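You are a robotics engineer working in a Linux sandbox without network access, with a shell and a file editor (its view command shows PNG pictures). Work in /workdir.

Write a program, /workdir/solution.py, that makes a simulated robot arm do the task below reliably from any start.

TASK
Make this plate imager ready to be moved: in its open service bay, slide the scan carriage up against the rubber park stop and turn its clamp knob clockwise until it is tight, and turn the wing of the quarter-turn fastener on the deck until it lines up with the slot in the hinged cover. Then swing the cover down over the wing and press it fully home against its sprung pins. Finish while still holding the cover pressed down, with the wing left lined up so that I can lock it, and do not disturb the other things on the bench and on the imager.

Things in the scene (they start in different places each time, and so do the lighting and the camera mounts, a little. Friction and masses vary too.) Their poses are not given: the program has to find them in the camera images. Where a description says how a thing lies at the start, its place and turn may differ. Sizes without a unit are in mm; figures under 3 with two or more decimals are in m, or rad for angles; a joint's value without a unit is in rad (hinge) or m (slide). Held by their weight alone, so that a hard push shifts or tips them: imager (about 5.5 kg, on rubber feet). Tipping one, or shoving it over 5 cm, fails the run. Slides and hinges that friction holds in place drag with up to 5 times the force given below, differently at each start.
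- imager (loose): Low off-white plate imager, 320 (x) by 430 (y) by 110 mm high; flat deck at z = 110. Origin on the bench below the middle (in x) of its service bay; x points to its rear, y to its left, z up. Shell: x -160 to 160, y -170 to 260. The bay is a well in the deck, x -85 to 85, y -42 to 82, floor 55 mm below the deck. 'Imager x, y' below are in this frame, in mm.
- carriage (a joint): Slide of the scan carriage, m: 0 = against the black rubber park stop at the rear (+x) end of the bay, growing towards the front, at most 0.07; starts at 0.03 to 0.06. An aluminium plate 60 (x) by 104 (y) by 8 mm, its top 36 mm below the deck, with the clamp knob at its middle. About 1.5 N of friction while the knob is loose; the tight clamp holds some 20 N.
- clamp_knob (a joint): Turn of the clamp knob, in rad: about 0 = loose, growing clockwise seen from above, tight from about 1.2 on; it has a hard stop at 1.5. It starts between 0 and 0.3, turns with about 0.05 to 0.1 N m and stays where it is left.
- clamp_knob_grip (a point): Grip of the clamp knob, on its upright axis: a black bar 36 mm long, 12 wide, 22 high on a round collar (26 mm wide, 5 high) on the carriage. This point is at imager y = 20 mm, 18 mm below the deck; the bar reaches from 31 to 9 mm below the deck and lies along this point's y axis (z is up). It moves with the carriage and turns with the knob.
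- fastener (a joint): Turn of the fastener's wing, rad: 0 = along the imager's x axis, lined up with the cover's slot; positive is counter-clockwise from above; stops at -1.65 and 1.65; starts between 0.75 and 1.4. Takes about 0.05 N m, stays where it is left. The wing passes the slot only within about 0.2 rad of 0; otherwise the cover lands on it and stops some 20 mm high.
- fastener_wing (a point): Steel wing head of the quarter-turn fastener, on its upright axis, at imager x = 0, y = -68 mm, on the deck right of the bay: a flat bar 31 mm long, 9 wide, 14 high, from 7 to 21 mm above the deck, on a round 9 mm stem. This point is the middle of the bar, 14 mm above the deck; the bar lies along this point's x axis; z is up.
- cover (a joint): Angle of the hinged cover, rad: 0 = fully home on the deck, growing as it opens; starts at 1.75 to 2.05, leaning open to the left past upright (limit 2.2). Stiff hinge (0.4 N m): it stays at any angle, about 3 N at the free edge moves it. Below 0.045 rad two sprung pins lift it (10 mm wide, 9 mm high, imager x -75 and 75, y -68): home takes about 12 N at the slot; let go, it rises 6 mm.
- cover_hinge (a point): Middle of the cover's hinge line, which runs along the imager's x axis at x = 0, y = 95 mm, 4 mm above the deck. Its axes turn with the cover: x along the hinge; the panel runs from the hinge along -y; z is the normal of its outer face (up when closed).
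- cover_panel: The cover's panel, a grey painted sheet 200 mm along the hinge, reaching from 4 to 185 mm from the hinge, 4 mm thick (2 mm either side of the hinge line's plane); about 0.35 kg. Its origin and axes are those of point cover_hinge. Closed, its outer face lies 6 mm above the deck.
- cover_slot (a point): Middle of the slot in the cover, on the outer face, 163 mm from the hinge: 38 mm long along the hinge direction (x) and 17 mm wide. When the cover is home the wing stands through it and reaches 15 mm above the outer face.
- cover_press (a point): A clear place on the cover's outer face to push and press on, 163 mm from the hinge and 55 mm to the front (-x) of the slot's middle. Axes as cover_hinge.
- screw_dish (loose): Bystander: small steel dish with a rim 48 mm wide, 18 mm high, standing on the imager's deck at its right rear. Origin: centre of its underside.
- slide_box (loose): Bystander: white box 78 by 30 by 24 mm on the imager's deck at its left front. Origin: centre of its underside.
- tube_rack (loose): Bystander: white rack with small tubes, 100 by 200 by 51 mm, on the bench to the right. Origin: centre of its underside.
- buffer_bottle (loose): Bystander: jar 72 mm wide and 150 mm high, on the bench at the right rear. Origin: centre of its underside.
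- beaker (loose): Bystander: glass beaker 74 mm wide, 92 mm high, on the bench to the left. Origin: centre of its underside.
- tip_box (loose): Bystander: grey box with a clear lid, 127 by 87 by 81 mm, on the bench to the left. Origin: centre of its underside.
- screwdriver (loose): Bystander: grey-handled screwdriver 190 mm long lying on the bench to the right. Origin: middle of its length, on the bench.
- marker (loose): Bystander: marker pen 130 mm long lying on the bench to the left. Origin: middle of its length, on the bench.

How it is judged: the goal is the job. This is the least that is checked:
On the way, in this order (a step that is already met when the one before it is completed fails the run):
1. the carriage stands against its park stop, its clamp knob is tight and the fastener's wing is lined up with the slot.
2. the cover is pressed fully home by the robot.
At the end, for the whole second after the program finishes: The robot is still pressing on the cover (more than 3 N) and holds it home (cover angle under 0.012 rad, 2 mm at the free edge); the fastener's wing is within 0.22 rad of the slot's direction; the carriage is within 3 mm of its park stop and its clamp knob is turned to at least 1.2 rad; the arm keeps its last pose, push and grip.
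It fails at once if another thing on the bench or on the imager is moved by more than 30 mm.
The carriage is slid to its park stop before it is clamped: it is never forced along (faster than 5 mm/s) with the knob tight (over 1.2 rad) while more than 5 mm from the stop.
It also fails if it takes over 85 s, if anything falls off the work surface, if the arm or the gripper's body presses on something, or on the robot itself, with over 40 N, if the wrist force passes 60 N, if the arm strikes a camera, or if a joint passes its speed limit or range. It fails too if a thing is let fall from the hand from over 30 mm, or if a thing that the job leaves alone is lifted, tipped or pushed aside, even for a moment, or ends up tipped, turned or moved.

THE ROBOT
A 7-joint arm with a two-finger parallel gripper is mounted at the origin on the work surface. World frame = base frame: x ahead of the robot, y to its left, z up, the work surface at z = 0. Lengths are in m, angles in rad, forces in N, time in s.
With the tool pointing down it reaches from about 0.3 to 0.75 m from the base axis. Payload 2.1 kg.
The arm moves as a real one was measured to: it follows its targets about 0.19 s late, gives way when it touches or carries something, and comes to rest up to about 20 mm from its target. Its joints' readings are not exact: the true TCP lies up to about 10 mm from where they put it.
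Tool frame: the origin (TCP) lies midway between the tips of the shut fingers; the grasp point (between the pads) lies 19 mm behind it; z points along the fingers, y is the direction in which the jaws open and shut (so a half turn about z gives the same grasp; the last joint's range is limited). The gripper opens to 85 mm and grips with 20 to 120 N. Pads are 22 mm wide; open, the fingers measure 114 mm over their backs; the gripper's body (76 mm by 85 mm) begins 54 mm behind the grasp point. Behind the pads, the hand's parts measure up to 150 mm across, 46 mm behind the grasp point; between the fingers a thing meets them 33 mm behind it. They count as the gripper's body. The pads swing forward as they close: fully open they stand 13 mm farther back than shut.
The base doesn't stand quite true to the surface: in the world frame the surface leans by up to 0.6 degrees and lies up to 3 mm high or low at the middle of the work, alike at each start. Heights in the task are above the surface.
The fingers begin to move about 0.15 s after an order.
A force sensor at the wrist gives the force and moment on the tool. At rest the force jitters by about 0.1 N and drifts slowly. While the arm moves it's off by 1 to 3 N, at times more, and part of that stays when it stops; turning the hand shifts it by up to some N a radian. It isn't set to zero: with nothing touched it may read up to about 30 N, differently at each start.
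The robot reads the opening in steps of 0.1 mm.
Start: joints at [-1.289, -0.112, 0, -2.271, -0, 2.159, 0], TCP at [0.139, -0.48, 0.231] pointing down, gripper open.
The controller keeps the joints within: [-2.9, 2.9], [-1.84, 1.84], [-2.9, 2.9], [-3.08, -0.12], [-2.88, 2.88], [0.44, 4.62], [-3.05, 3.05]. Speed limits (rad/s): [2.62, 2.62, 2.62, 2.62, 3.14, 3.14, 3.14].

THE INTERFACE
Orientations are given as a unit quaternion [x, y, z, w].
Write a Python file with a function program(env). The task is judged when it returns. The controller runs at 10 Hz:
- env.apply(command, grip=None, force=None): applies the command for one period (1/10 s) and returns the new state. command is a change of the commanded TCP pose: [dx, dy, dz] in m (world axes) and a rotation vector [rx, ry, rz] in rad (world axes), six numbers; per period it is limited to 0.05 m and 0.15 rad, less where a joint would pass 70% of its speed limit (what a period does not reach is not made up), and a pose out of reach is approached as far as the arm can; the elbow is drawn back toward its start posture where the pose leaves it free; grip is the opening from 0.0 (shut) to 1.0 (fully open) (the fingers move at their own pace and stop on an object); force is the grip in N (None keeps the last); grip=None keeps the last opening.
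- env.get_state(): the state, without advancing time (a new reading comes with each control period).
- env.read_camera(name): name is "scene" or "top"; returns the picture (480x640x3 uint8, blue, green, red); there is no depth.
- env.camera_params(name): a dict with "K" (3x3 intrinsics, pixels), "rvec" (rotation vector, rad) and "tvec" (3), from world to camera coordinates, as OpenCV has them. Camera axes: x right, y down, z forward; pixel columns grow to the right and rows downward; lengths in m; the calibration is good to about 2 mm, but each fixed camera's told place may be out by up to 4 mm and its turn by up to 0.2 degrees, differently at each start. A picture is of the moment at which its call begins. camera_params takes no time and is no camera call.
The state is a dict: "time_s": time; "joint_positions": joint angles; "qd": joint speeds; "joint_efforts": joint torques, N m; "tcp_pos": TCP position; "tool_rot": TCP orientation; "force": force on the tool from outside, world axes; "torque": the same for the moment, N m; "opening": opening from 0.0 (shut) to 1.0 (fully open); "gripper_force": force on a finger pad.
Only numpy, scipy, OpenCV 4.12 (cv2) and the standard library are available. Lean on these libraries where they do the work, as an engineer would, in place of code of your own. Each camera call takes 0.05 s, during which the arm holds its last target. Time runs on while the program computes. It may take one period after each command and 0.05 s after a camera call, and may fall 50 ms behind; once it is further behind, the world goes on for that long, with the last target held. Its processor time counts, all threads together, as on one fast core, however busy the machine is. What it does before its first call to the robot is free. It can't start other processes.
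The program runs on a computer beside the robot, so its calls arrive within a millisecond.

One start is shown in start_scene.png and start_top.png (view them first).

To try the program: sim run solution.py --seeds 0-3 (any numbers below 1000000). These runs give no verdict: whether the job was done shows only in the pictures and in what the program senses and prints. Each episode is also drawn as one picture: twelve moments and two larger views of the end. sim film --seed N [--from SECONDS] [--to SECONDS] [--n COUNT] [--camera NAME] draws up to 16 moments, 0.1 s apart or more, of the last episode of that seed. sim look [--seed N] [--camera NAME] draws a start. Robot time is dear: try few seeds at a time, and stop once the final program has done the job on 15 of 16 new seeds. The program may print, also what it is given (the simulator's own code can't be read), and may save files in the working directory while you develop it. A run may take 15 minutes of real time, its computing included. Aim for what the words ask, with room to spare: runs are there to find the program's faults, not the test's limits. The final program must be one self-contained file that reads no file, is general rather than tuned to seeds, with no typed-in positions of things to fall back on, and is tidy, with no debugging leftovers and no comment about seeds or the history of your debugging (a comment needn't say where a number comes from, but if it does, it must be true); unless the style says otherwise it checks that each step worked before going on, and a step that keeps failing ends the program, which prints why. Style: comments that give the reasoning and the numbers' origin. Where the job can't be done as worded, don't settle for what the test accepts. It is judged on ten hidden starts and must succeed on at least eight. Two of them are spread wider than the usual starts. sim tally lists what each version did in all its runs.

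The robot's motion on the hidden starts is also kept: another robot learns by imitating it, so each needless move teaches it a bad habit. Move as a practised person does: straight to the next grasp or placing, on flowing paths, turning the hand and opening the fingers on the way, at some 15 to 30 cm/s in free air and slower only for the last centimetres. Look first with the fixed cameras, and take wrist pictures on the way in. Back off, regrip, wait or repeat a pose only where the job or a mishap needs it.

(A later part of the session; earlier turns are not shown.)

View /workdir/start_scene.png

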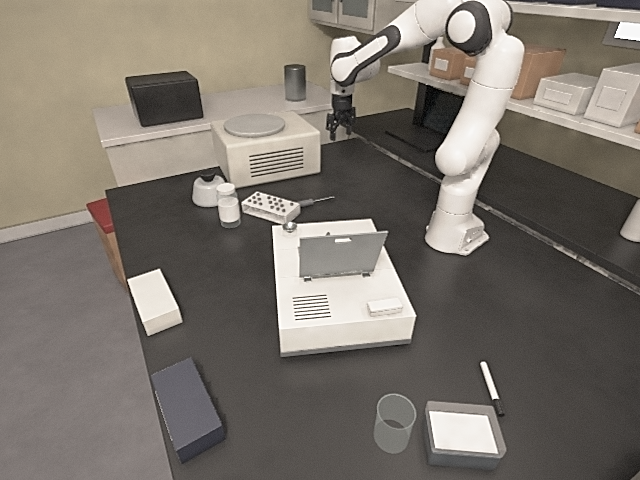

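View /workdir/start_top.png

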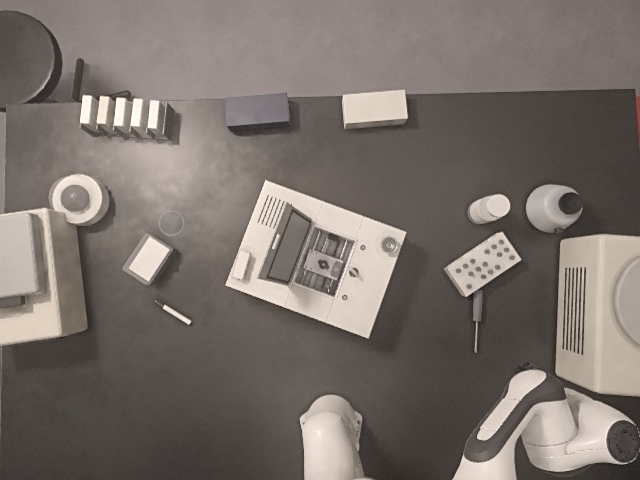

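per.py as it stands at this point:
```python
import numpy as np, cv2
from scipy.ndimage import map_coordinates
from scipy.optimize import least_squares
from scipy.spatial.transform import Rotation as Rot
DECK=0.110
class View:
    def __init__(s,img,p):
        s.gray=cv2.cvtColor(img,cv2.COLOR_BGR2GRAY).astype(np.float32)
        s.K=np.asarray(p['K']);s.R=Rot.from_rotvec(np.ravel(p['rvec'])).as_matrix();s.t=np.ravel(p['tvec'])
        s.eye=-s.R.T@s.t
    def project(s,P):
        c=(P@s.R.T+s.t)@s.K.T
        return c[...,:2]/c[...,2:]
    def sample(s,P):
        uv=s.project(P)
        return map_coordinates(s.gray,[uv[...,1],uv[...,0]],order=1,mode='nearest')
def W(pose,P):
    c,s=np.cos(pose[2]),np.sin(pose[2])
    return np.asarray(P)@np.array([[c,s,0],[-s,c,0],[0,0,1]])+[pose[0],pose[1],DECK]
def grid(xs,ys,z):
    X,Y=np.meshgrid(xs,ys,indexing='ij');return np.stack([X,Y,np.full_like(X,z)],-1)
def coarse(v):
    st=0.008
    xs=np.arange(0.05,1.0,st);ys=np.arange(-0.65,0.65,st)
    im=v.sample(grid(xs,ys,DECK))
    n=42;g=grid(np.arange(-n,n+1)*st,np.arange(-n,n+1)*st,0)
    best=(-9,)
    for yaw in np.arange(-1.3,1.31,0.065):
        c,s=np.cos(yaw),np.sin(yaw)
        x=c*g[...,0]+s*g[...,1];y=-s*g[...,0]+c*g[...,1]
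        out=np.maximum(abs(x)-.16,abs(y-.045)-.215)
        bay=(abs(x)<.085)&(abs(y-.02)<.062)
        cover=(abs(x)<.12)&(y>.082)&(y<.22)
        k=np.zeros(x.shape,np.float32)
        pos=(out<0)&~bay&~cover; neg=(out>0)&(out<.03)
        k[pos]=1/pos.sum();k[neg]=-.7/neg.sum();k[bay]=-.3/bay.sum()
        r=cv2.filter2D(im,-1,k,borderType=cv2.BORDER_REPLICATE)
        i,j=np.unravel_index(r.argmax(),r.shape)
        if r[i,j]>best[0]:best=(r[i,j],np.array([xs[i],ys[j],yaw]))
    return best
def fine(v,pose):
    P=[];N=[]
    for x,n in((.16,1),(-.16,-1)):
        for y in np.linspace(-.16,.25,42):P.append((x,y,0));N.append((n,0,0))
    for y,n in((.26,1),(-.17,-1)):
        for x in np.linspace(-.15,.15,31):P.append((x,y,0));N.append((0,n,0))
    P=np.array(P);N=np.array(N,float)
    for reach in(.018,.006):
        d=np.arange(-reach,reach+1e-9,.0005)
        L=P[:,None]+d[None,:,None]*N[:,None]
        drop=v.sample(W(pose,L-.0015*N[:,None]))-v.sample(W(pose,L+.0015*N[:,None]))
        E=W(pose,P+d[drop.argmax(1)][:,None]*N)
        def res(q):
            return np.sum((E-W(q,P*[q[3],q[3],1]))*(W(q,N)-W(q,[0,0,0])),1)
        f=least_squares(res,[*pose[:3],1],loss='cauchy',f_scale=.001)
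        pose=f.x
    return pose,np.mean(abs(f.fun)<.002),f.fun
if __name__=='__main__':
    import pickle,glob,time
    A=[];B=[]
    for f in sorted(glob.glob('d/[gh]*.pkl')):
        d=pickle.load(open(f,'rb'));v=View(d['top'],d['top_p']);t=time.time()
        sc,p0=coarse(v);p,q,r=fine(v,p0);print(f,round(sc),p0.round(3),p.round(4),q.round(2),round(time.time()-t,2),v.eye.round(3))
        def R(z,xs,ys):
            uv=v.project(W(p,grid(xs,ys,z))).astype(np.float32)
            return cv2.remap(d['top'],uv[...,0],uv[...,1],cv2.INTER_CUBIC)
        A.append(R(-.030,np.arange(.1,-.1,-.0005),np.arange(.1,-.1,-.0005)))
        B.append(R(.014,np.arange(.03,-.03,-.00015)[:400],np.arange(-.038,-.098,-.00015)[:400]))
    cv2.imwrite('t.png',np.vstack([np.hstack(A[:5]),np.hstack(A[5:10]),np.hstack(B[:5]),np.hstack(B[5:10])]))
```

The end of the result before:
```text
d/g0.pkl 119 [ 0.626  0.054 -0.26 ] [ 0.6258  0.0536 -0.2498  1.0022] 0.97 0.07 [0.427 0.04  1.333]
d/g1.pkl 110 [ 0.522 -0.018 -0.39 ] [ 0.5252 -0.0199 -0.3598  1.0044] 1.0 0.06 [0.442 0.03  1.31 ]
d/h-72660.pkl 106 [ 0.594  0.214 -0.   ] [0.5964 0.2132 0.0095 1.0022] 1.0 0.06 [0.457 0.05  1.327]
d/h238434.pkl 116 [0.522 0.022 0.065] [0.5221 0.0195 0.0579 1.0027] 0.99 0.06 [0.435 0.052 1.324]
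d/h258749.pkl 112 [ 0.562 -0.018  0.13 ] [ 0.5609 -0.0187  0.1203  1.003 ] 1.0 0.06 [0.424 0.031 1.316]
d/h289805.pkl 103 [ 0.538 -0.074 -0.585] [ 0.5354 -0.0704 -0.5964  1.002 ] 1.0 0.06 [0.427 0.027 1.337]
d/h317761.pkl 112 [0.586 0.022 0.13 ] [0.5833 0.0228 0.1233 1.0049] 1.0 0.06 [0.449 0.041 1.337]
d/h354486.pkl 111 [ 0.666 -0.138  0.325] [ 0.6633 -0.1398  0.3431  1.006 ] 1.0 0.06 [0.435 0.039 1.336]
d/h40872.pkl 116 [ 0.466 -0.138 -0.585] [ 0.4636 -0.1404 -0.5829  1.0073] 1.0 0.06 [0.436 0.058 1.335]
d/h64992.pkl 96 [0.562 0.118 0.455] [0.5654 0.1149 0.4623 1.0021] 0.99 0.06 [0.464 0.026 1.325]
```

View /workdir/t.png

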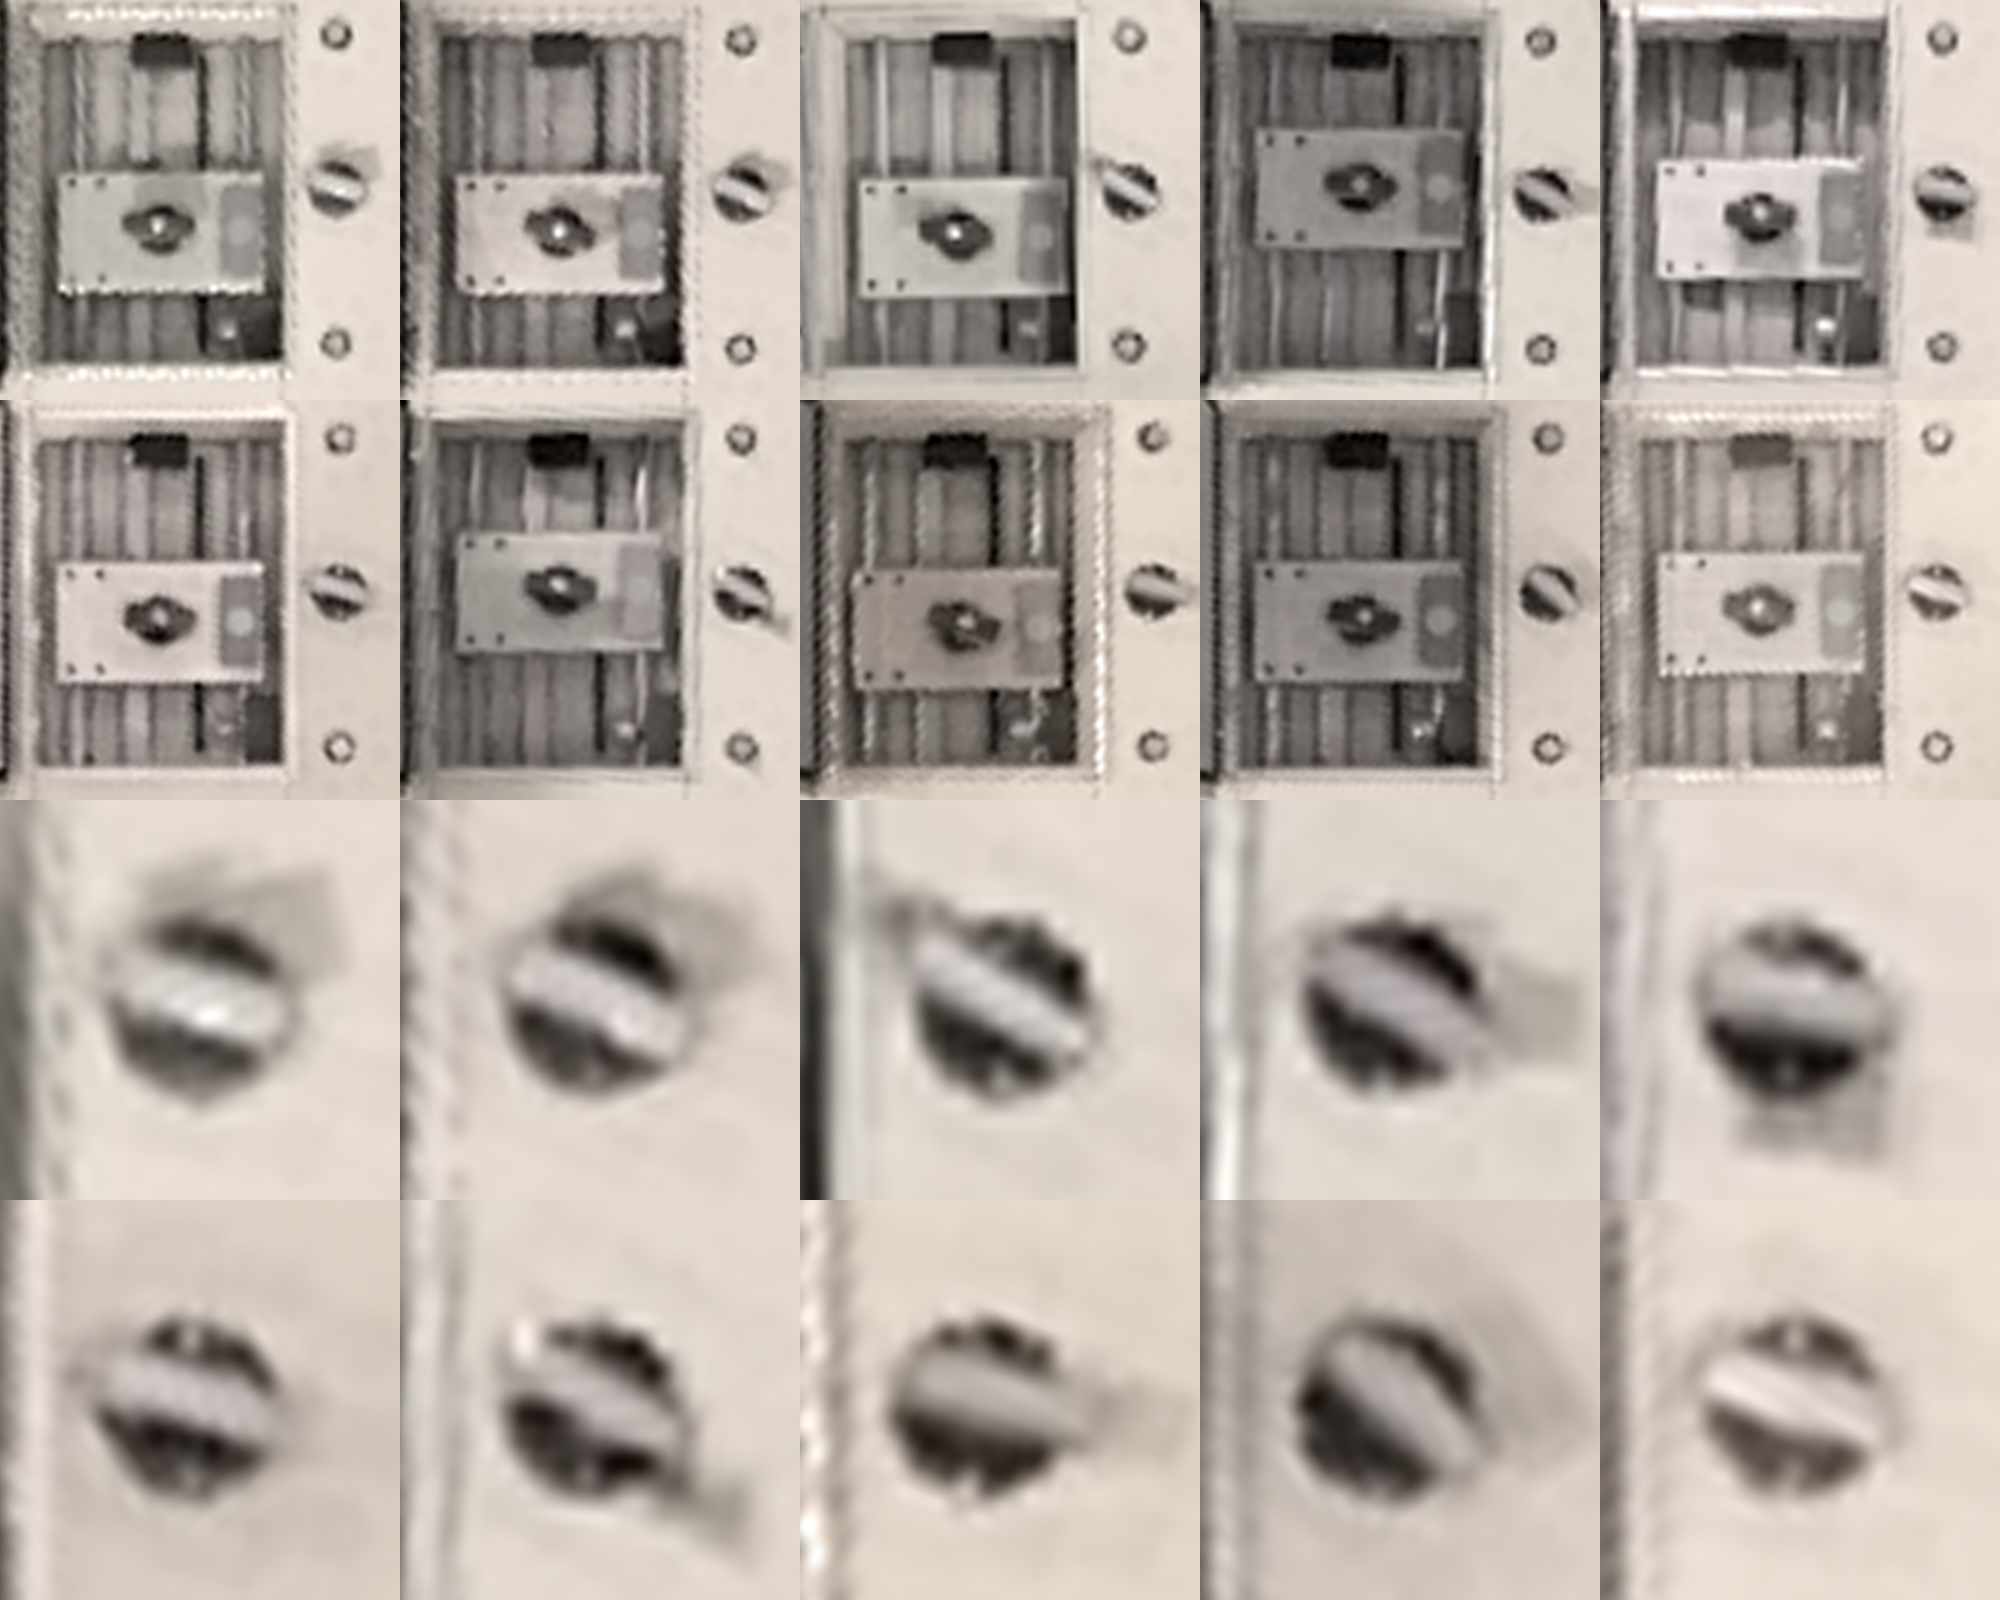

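```bash
cd /workdir; cat > per2.py <<'E'
from per import *
def turn(P,a):
    c,s=np.cos(a),np.sin(a);return P@np.array([[c,s,0],[-s,c,0],[0,0,1]])
def patch(hx,hy,z,nx=9,ny=5):
    return grid(np.linspace(-hx,hx,nx),np.linspace(-hy,hy,ny),z).reshape(-1,3)
def match(v,pose,light,dark,centres,angles):
    sc=np.array([v.sample(W(pose,centres[:,None]+turn(light,a))).mean(1)-v.sample(W(pose,centres[:,None]+turn(dark,a))).mean(1) for a in angles])
    i,j=np.unravel_index(sc.argmax(),sc.shape);return centres[j],angles[i],sc[i,j]
def wing(v,pose):
    light=patch(.012,.0025,.021,11,3)
    f=patch(.008,.001,.010,9,2)
    dark=np.vstack([f+[0,.0075,0],f-[0,.0075,0]])
    c=grid(np.linspace(-.002,.002,5),-.068+np.linspace(-.002,.002,5),0).reshape(-1,3)
    return match(v,pose,light,dark,c,np.arange(-.5,1.7,.03))
def knob(v,pose):
    a=np.linspace(0,2*np.pi,24,endpoint=False);ring=np.c_[np.cos(a),np.sin(a),0*a]
    ends=patch(.002,.004,-.009,3,4)
    dark=np.vstack([ring*.010+[0,0,-.031],ends+[.015,0,0],ends-[.015,0,0]])
    sh=patch(.002,.002,-.036,2,2)
    light=np.vstack([ring*.023+[0,0,-.036]]+[sh+[i*.014,j*.0115,0] for i in(-1,1) for j in(-1,1)])
    c=grid(np.arange(-.04,.046,.001),np.array([.019,.02,.021]),0).reshape(-1,3)
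    return match(v,pose,light,dark,c,np.pi/2-np.arange(-.1,1.6,.05))
def cov(x,r,a,n=0):
    x,r=np.broadcast_arrays(x,r)
    return np.stack([x,.095-r*np.cos(a)+n*np.sin(a),.004+r*np.sin(a)+n*np.cos(a)],-1)
def cover(vs,pose):
    A=np.arange(1.55,2.25,.01);out=[]
    xs=np.linspace(-.095,.095,30);rs=np.linspace(.08,.18,15)
    for v in vs:
        sc=[]
        for a in A:
            t=0
            for E in(cov(xs,.185,a),cov(.1,rs,a),cov(-.1,rs,a)):
                uv=v.project(W(pose,E));d=uv[-1]-uv[0];n=np.array([-d[1],d[0]])/np.hypot(*d)
                g=lambda p:map_coordinates(v.gray,p.T[::-1],order=1,mode='nearest')
                t+=np.sqrt(abs(g(uv+1.5*n)-g(uv-1.5*n))).sum()
            sc.append(t/60)
        out.append(sc)
    out=np.array(out)
    return A[out.argmax(1)],A[out.sum(0).argmax()],out.max(1),np.median(out,1)
if __name__=='__main__':
    import pickle,glob,time
    A=[];B=[]
    for f in sorted(glob.glob('d/[gh]*.pkl')):
        d=pickle.load(open(f,'rb'));v=View(d['top'],d['top_p']);v2=View(d['scene'],d['scene_p']);t=time.time()
        sc,p0=coarse(v);p,q,r=fine(v,p0)
        w=wing(v,p);k=knob(v,p);c=cover([v,v2],p)
        np.set_printoptions(precision=3,suppress=True)
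        print(w[0],round(w[1],2),round(w[2]),'|',k[0],round(np.pi/2-k[1],2),round(k[2]),'|',c,round(time.time()-t,2))
        for vv,im,L in((v,d['top'],A),(v2,d['scene'],B)):
            c0=vv.project(W(p,[0,.07,.04])).astype(int)
            o=c0-[66,66];z=cv2.resize(im[o[1]:o[1]+133,o[0]:o[0]+133],None,fx=3,fy=3,interpolation=cv2.INTER_CUBIC)
            def pl(P,col):cv2.polylines(z,[((vv.project(W(p,P))-o+.5)*3).astype(np.int32)],True,col)
            pl(cov(np.array([-.1,.1,.1,-.1]),np.array([.004,.004,.185,.185]),c[1]),(0,0,255))
            R=np.array([[1,1,0],[1,-1,0],[-1,-1,0],[-1,1,0]])
            pl(w[0]+turn(R*[.0155,.0045,0],w[1])+[0,0,.021],(0,255,0));pl(k[0]+turn(R*[.018,.006,0],k[1])+[0,0,-.009],(0,255,0))
            L.append(z)
    cv2.imwrite('t.png',np.vstack([np.hstack(A[:5]),np.hstack(A[5:10]),np.hstack(B[:5]),np.hstack(B[5:10])]))
E
python3 per2.py
cat > ident.py <<'E'
import numpy as np,pickle
from scipy.spatial.transform import Rotation as Rot
def program(env):
    s=env.get_state();L=[];cmd=np.r_[s['tcp_pos'],0.]
    def mv(goal,T,hold,grip=None):
        nonlocal cmd
        a=cmd.copy();goal=np.array(goal);n=int(T*10)
        for i in range(1,n+1+int(hold*10)):
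            u=min(i/n,1);u=u*u*(3-2*u);c=a+(goal-a)*u;d=c-cmd;cmd=c
            s=env.apply([*d[:3],0,0,d[3]],grip=grip);L.append((cmd.copy(),s))
    mv([.5,-.15,.40,2.2],3.2,1.5,.5)
    mv([.5,-.15,.25,2.2],1.2,1.5,0)
    mv([.5,-.15,.25,1.0],1.5,1.2,.5)
    mv([.51,-.15,.25,1.0],1,1)
    mv([.51,-.14,.25,1.0],1,1)
    mv([.51,-.14,.24,1.0],1,1)
    mv([.5,-.15,.25,1.0],1,1)
    pickle.dump(L,open('d/ident.pk','wb'))
E
sim run ident.py --seeds 3
cat > pi.py <<'E'
import pickle,numpy as np
from scipy.spatial.transform import Rotation as Rot
np.set_printoptions(precision=2,suppress=True,linewidth=200)
L=pickle.load(open('d/ident.pk','rb'))
R0=Rot.from_quat(L[0][1]['tool_rot'])
for c,s in L[::2]:
    e=(Rot.from_quat(s['tool_rot'])*(Rot.from_rotvec([0,0,c[3]])*R0).inv()).as_rotvec()
    print(round(s['time_s'],2),(c[:3]*1e3).round(),((s['tcp_pos']-c[:3])*1e3).round(1),(e*1e3).round(),s['force'],s['torque'],round(s['opening']*85,1))
E
python3 pi.py
```

View /workdir/t.png

```text
[ 0.    -0.068  0.   ] 1.27 105 | [-0.014  0.02   0.   ] 0.05 86 | (array([1.77, 1.78]), np.float64(1.7700000000000002), array([10.958,  7.705], dtype=float32), array([3.86 , 3.027], dtype=float32)) 0.16
[ 0.    -0.068  0.   ] 1.12 118 | [-0.016  0.02   0.   ] 0.3 107 | (array([1.97, 1.56]), np.float64(1.9600000000000004), array([10.142,  8.242], dtype=float32), array([5.483, 3.032], dtype=float32)) 0.15
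[ 0.    -0.069  0.   ] 1.06 112 | [-0.017  0.02   0.   ] 0.2 100 | (array([2.22, 1.89]), np.float64(1.8900000000000003), array([7.637, 6.356], dtype=float32), array([4.21 , 2.952], dtype=float32)) 0.14
[ 0.    -0.068  0.   ] 1.03 99 | [0.007 0.02  0.   ] 0.1 80 | (array([1.77, 1.75]), np.float64(1.7600000000000002), array([10.234,  8.65 ], dtype=float32), array([3.984, 2.558], dtype=float32)) 0.14
[ 0.    -0.068  0.   ] 1.39 98 | [-0.009  0.02   0.   ] 0.0 106 | (array([1.95, 1.98]), np.float64(1.9600000000000004), array([9.548, 6.81 ], dtype=float32), array([4.419, 2.75 ], dtype=float32)) 0.14
[ 0.    -0.068  0.   ] 1.27 97 | [-0.01  0.02  0.  ] 0.1 112 | (array([1.74, 1.82]), np.float64(1.8200000000000003), array([ 6.518, 10.363], dtype=float32), array([3.793, 5.192], dtype=float32)) 0.14
[ 0.001 -0.066  0.   ] 1.09 97 | [0.005 0.02  0.   ] 0.1 92 | (array([1.81, 1.82]), np.float64(1.8100000000000003), array([10.657,  7.84 ], dtype=float32), array([4.085, 2.794], dtype=float32)) 0.14
[ 0.001 -0.066  0.   ] 1.36 87 | [-0.013  0.021  0.   ] 0.3 69 | (array([2.03, 2.03]), np.float64(2.0300000000000002), array([10.189,  6.557], dtype=float32), array([4.364, 4.033], dtype=float32)) 0.15
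[ 0.    -0.068  0.   ] 0.85 89 | [-0.01  0.02  0.  ] 0.2 80 | (array([1.77, 1.77]), np.float64(1.7700000000000002), array([9.306, 6.731], dtype=float32), array([3.251, 3.808], dtype=float32)) 0.15
[ 0.    -0.068  0.   ] 1.3 95 | [-0.005  0.02   0.   ] 0.05 88 | (array([2.03, 2.01]), np.float64(2.0100000000000007), array([ 8.423, 11.474], dtype=float32), array([4.652, 2.46 ], dtype=float32)) 0.14
seed 3: ran (19.4 s)
  peaks (forces smoothed over 0.04 s; joint_speed as a share of its limit): {'wrist_N': 0.83, 'joint_speed': 0.37}
seed 3 drawn, picture: /workdir/pics/film_11_3.png
1 run
0.1 [ 140. -479.  231.] [-1.1 -0.9 -0.5] [ 0.  0. -6.] [ 4.   -0.02  0.37] [-0.01 -0.05  0.04] 85.0
0.3 [ 148. -472.  235.] [-8.4 -8.  -4.2] [ -0.  -0. -52.] [ 3.48  0.14 -0.08] [-0.01 -0.02  0.04] 65.9
0.5 [ 163. -459.  242.] [-15.  -19.2 -10.8] [ -1.   0. -97.] [ 2.84 -1.41  0.36] [-0.02 -0.    0.04] 42.5
0.7 [ 183. -440.  251.] [-17.7 -29.2 -15.8] [  -4.    1. -131.] [4.04 0.18 0.19] [-0.02 -0.03  0.03] 42.5
0.9 [ 209. -417.  263.] [-20.8 -34.  -17.1] [  -5.    5. -158.] [ 4.16  1.19 -0.8 ] [-0.01 -0.03  0.03] 42.5
1.1 [ 238. -390.  277.] [-23.3 -36.4 -17.2] [  -6.    6. -179.] [ 4.34  0.22 -0.81] [ 0.   -0.02  0.02] 42.5
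1.3 [ 269. -361.  292.] [-24.8 -37.2 -17.4] [  -7.    4. -196.] [ 3.43 -0.74  0.01] [ 0.02 -0.02  0.03] 42.5
1.5 [ 303. -331.  307.] [-26.3 -36.3 -19. ] [  -8.    2. -206.] [ 2.59  0.19 -1.33] [ 0.02 -0.01  0.02] 42.5
1.7 [ 336. -300.  323.] [-28.8 -33.2 -22.1] [ -10.    1. -210.] [4.15 0.34 1.78] [0.04 0.01 0.  ] 42.5
1.9 [ 370. -269.  339.] [-29.7 -31.  -21.9] [ -12.   -2. -208.] [ 3.46 -1.03 -1.76] [0.04 0.01 0.  ] 42.5
2.1 [ 401. -240.  354.] [-30.4 -28.2 -19.5] [ -16.   -7. -201.] [ 1.68 -0.17  0.71] [0.03 0.04 0.01] 42.5
2.3 [ 430. -214.  367.] [-31.  -24.1 -15.8] [ -20.  -13. -186.] [ 4.7  -0.51  0.2 ] [ 0.04  0.05 -0.  ] 42.5
2.5 [ 456. -191.  379.] [-28.5 -20.2 -14.1] [ -18.  -16. -166.] [ 2.58 -1.22  0.05] [ 0.04  0.05 -0.01] 42.5
2.7 [ 476. -172.  389.] [-23.7 -15.7 -13. ] [ -10.  -18. -140.] [ 3.8   0.18 -1.19] [ 0.02  0.05 -0.02] 42.5
2.9 [ 491. -158.  396.] [-17.5 -10.  -11. ] [  -1.  -19. -108.] [ 2.11 -0.1  -1.08] [-0.01  0.05 -0.02] 42.5
3.1 [ 499. -151.  400.] [-10.1  -3.3  -8.2] [  6. -19. -70.] [ 1.42 -0.47 -0.22] [-0.01  0.05 -0.02] 42.5
3.3 [ 500. -150.  400.] [-2.4  3.1 -5.5] [  9. -18. -30.] [ 3.21 -0.5   0.11] [-0.02  0.04 -0.02] 42.5
3.5 [ 500. -150.  400.] [ 0.1  4.2 -5.1] [  9. -16. -19.] [ 2.71 -0.62  0.07] [-0.04  0.06 -0.02] 42.5
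3.7 [ 500. -150.  400.] [-0.1  3.3 -5. ] [ 10. -16. -18.] [ 2.64 -0.63 -0.01] [-0.04  0.08 -0.03] 42.5
3.9 [ 500. -150.  400.] [-0.2  3.2 -4.8] [ 10. -16. -17.] [ 2.68 -0.5   0.21] [-0.04  0.07 -0.02] 42.5
4.1 [ 500. -150.  400.] [-0.2  3.4 -4.6] [ 10. -17. -16.] [ 2.56 -0.4   0.11] [-0.04  0.08 -0.01] 42.5
4.3 [ 500. -150.  400.] [-0.3  3.3 -4.6] [ 10. -17. -14.] [ 2.71 -0.42  0.25] [-0.04  0.07 -0.03] 42.5
4.5 [ 500. -150.  400.] [-0.3  3.3 -4.7] [ 10. -17. -13.] [ 2.5  -0.49  0.11] [-0.04  0.08 -0.02] 42.5
4.7 [ 500. -150.  400.] [-0.3  3.3 -4.7] [ 11. -17. -12.] [ 2.56 -0.35  0.38] [-0.04  0.07 -0.02] 42.5
4.9 [ 500. -150.  389.] [-0.3  3.3  6.1] [ 11. -16. -12.] [ 2.27 -0.3   0.21] [-0.04  0.08 -0.02] 36.6
5.1 [ 500. -150.  361.] [-1.   3.6 27. ] [ 16.  -4. -11.] [ 2.6  -1.38  0.88] [-0.04  0.06 -0.02] 6.9
5.3 [ 500. -150.  325.] [-0.7  3.3 37.4] [ 20.   8. -11.] [ 3.49 -0.65 -0.05] [-0.07  0.04 -0.02] 0.0
5.5 [ 500. -150.  289.] [ 0.5  2.8 35.2] [ 21.  11. -10.] [ 2.69 -0.89 -0.18] [-0.06  0.04 -0.02] 0.0
5.7 [ 500. -150.  261.] [-0.2  2.9 25.8] [22. 14. -9.] [2.17 0.63 0.85] [-0.06  0.02 -0.02] 0.0
5.9 [ 500. -150.  250.] [-1.6  3.2  9.6] [22. 17. -8.] [ 1.61  0.02 -0.47] [-0.06  0.03 -0.02] 0.0
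6.1 [ 500. -150.  250.] [-2.7  3.5 -1.2] [23. 19. -8.] [ 2.89 -0.61 -0.27] [-0.06  0.02 -0.02] 0.0
6.3 [ 500. -150.  250.] [-2.5  3.6 -1.4] [23. 19. -7.] [ 2.77 -0.47  0.36] [-0.07  0.02 -0.01] 0.0
6.5 [ 500. -150.  250.] [-2.5  3.5 -1.3] [23. 19. -7.] [ 2.82 -0.28  0.29] [-0.06  0.03 -0.03] 0.0
6.7 [ 500. -150.  250.] [-2.5  3.5 -1.3] [23. 18. -7.] [ 2.78 -0.35  0.46] [-0.05  0.03 -0.02] 0.0
6.9 [ 500. -150.  250.] [-2.5  3.5 -1.3] [23. 18. -7.] [ 2.83 -0.45  0.24] [-0.05  0.02 -0.01] 0.0
7.1 [ 500. -150.  250.] [-2.5  3.5 -1.3] [23. 18. -7.] [ 2.76 -0.29  0.38] [-0.05  0.02 -0.02] 0.0
7.3 [ 500. -150.  250.] [-2.5  3.5 -1.3] [23. 18. -6.] [ 2.83 -0.34  0.33] [-0.06  0.03 -0.02] 0.0
7.5 [ 500. -150.  250.] [-2.5  3.5 -1.3] [23. 18.  9.] [ 2.9  -0.37  0.37] [-0.05  0.02 -0.02] 0.0
7.7 [ 500. -150.  250.] [-2.7  2.7 -1.3] [ 24.  17. 103.] [ 2.73 -0.77  0.26] [-0.05  0.03 -0.01] 20.7
7.9 [ 500. -150.  250.] [-2.8  2.2 -1.3] [ 24.  16. 180.] [ 2.1  -0.83  1.24] [-0.05  0.02 -0.02] 42.4
8.1 [ 500. -150.  250.] [-2.6  2.3 -1.2] [ 24.  15. 225.] [ 3.04 -0.38  0.4 ] [-0.04  0.02 -0.02] 42.5
8.3 [ 500. -150.  250.] [-2.3  2.2 -1.1] [ 24.  13. 238.] [2.12 0.2  1.47] [-0.03  0.01 -0.02] 42.5
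8.5 [ 500. -150.  250.] [-2.1  2.1 -1.1] [ 23.  13. 218.] [ 3.39 -0.23  0.61] [-0.02  0.01 -0.  ] 42.5
8.7 [ 500. -150.  250.] [-1.9  2.1 -1. ] [ 22.  13. 166.] [3.19 0.19 0.22] [-0.   -0.01  0.  ] 42.5
8.9 [ 500. -150.  250.] [-1.8  2.1 -1. ] [21. 13. 82.] [ 3.5  -0.41 -0.19] [-0.   -0.02  0.01] 42.5
9.1 [ 500. -150.  250.] [-1.7  2.  -0.9] [20. 14. 27.] [3.67 0.29 0.08] [-0.01 -0.02  0.02] 42.5
9.3 [ 500. -150.  250.] [-1.7  2.  -0.9] [20. 14. 18.] [3.16 0.08 0.36] [-0.01 -0.02  0.01] 42.5
9.5 [ 500. -150.  250.] [-1.7  2.  -0.9] [20. 14. 16.] [ 3.22 -0.01  0.24] [-0.01 -0.02  0.01] 42.5
9.7 [ 500. -150.  250.] [-1.7  2.  -0.9] [20. 14. 16.] [2.98 0.04 0.14] [-0.   -0.02  0.01] 42.5
9.9 [ 500. -150.  250.] [-1.7  2.  -0.9] [20. 14. 16.] [3.18 0.09 0.3 ] [ 0.   -0.01  0.02] 42.5
10.1 [ 500. -150.  250.] [-1.7  2.  -0.9] [21. 14. 16.] [3.37 0.18 0.16] [ 0.   -0.02  0.01] 42.5
10.3 [ 501. -150.  250.] [-2.7  2.1 -0.9] [21. 13. 16.] [ 3.14 -0.05  0.27] [-0.01 -0.02  0.02] 42.5
10.5 [ 504. -150.  250.] [-4.9  2.3 -0.9] [20. 13. 16.] [2.92 0.11 0.51] [-0.01 -0.02  0.01] 42.5
10.7 [ 506. -150.  250.] [-7.2  2.9 -0.7] [20. 11. 15.] [3.33 0.05 0.13] [-0.01 -0.02  0.01] 42.5
10.9 [ 509. -150.  250.] [-9.   3.6 -0.6] [19. 10. 16.] [ 3.15 -0.09  0.08] [-0.   -0.02  0.02] 42.5
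11.1 [ 510. -150.  250.] [-9.4  4.1 -0.8] [19.  9. 16.] [3.36 0.08 0.17] [ 0.01 -0.01  0.01] 42.5
11.3 [ 510. -150.  250.] [-8.7  4.2 -1.1] [19.  9. 16.] [ 3.25 -0.03 -0.11] [-0.   -0.01  0.  ] 42.5
11.5 [ 510. -150.  250.] [-8.5  4.  -1.2] [19.  9. 16.] [ 3.19  0.15 -0.02] [-0.   -0.01  0.01] 42.5
11.7 [ 510. -150.  250.] [-8.5  4.  -1.2] [19.  9. 16.] [ 3.24 -0.01  0.11] [-0.   -0.01  0.02] 42.5
11.9 [ 510. -150.  250.] [-8.5  4.  -1.2] [19.  9. 16.] [ 3.17 -0.01  0.01] [ 0.   -0.01  0.01] 42.5
12.1 [ 510. -150.  250.] [-8.4  4.  -1.2] [19.  9. 16.] [3.11 0.   0.16] [ 0.   -0.02  0.  ] 42.5
12.3 [ 510. -149.  250.] [-8.4  3.  -1.2] [19.  9. 16.] [3.13 0.05 0.14] [-0.01 -0.02  0.02] 42.5
12.5 [ 510. -146.  250.] [-8.1  1.5 -1.2] [19.  9. 15.] [ 3.36 -0.05  0.18] [-0.   -0.02  0.01] 42.5
12.7 [ 510. -144.  250.] [-7.5  0.8 -1.2] [19.  9. 15.] [ 3.26  0.28 -0.01] [-0.   -0.01  0.01] 42.5
12.9 [ 510. -141.  250.] [-6.8  1.  -1.2] [19.  9. 15.] [ 3.53  0.33 -0.  ] [ 0.   -0.02  0.01] 42.5
13.1 [ 510. -140.  250.] [-6.2  2.1 -1.2] [19.  9. 15.] [3.22 0.07 0.07] [ 0.01 -0.02  0.01] 42.5
13.3 [ 510. -140.  250.] [-5.9  3.  -1.2] [19.  9. 16.] [ 3.22 -0.03  0.12] [-0.   -0.02  0.01] 42.5
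13.5 [ 510. -140.  250.] [-5.9  3.1 -1.2] [19.  9. 16.] [ 3.33  0.04 -0.04] [ 0.   -0.01  0.02] 42.5
13.7 [ 510. -140.  250.] [-5.9  3.1 -1.2] [19.  9. 16.] [3.33 0.07 0.04] [-0.   -0.02  0.01] 42.5
13.9 [ 510. -140.  250.] [-5.9  3.2 -1.2] [19.  9. 16.] [3.21 0.07 0.05] [ 0.   -0.02  0.  ] 42.5
14.1 [ 510. -140.  250.] [-5.9  3.2 -1.2] [19.  9. 16.] [3.16 0.11 0.17] [ 0.   -0.02  0.02] 42.5
14.3 [ 510. -140.  249.] [-5.9  3.2 -0.1] [19.  9. 16.] [3.29 0.01 0.09] [ 0.   -0.02  0.01] 42.5
14.5 [ 510. -140.  246.] [-5.9  3.2  2.3] [19.  9. 16.] [3.3  0.18 0.06] [-0.   -0.01  0.01] 42.5
14.7 [ 510. -140.  244.] [-5.5  3.   4. ] [19.  9. 15.] [2.96 0.25 0.24] [ 0.   -0.01  0.02] 42.5
14.9 [ 510. -140.  241.] [-4.5  2.8  3.9] [19. 10. 15.] [ 3.   -0.17  0.08] [-0.01 -0.03  0.01] 42.5
15.1 [ 510. -140.  240.] [-3.8  2.5  2.5] [19. 11. 15.] [ 3.17 -0.13  0.47] [-0.   -0.02  0.01] 42.5
15.3 [ 510. -140.  240.] [-3.5  2.5  1.5] [19. 11. 15.] [ 3.3  -0.1   0.25] [ 0.   -0.02  0.01] 42.5
15.5 [ 510. -140.  240.] [-3.5  2.5  1.5] [19. 11. 15.] [3.37 0.13 0.27] [ 0.   -0.03  0.02] 42.5
15.7 [ 510. -140.  240.] [-3.5  2.5  1.5] [19. 11. 15.] [3.39 0.02 0.3 ] [ 0.   -0.02  0.01] 42.5
15.9 [ 510. -140.  240.] [-3.5  2.5  1.5] [19. 11. 15.] [3.14 0.07 0.24] [-0.   -0.03  0.01] 42.5
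16.1 [ 510. -140.  240.] [-3.5  2.5  1.5] [19. 11. 15.] [3.48 0.1  0.22] [-0.01 -0.02  0.  ] 42.5
16.3 [ 509. -141.  241.] [-2.4  3.4  0.4] [19. 11. 15.] [ 3.45 -0.01  0.48] [ 0.   -0.01  0.01] 42.5
16.5 [ 506. -144.  244.] [-0.3  4.7 -2.1] [19. 11. 13.] [3.14 0.02 0.27] [ 0.01 -0.01  0.  ] 42.5
16.7 [ 504. -146.  246.] [ 1.9  5.  -5. ] [18. 11.  9.] [ 3.15 -0.24  0.58] [ 0.   -0.02  0.01] 42.5
16.9 [ 501. -149.  249.] [ 3.6  4.5 -7.2] [17. 11.  4.] [ 3.18  0.45 -0.16] [ 0.   -0.02  0.01] 42.5
17.1 [ 500. -150.  250.] [ 4.3  3.1 -6.3] [15.  8.  1.] [3.54 0.39 0.32] [-0.01 -0.02  0.02] 42.5
17.3 [ 500. -150.  250.] [ 4.3  2.2 -4.5] [14.  5. -1.] [3.58 0.05 0.11] [ 0.   -0.01  0.01] 42.5
17.5 [ 500. -150.  250.] [ 4.4  2.2 -4.3] [14.  4. -1.] [3.37 0.28 0.22] [ 0.02 -0.01  0.02] 42.5
17.7 [ 500. -150.  250.] [ 4.4  2.2 -4.3] [14.  4. -1.] [3.55 0.3  0.2 ] [ 0.01 -0.01  0.01] 42.5
17.9 [ 500. -150.  250.] [ 4.4  2.2 -4.3] [14.  4. -1.] [3.38 0.15 0.22] [ 0.01 -0.01  0.01] 42.5
18.1 [ 500. -150.  250.] [ 4.4  2.2 -4.3] [14.  4. -1.] [3.34 0.23 0.2 ] [-0.    0.    0.01] 42.5
```

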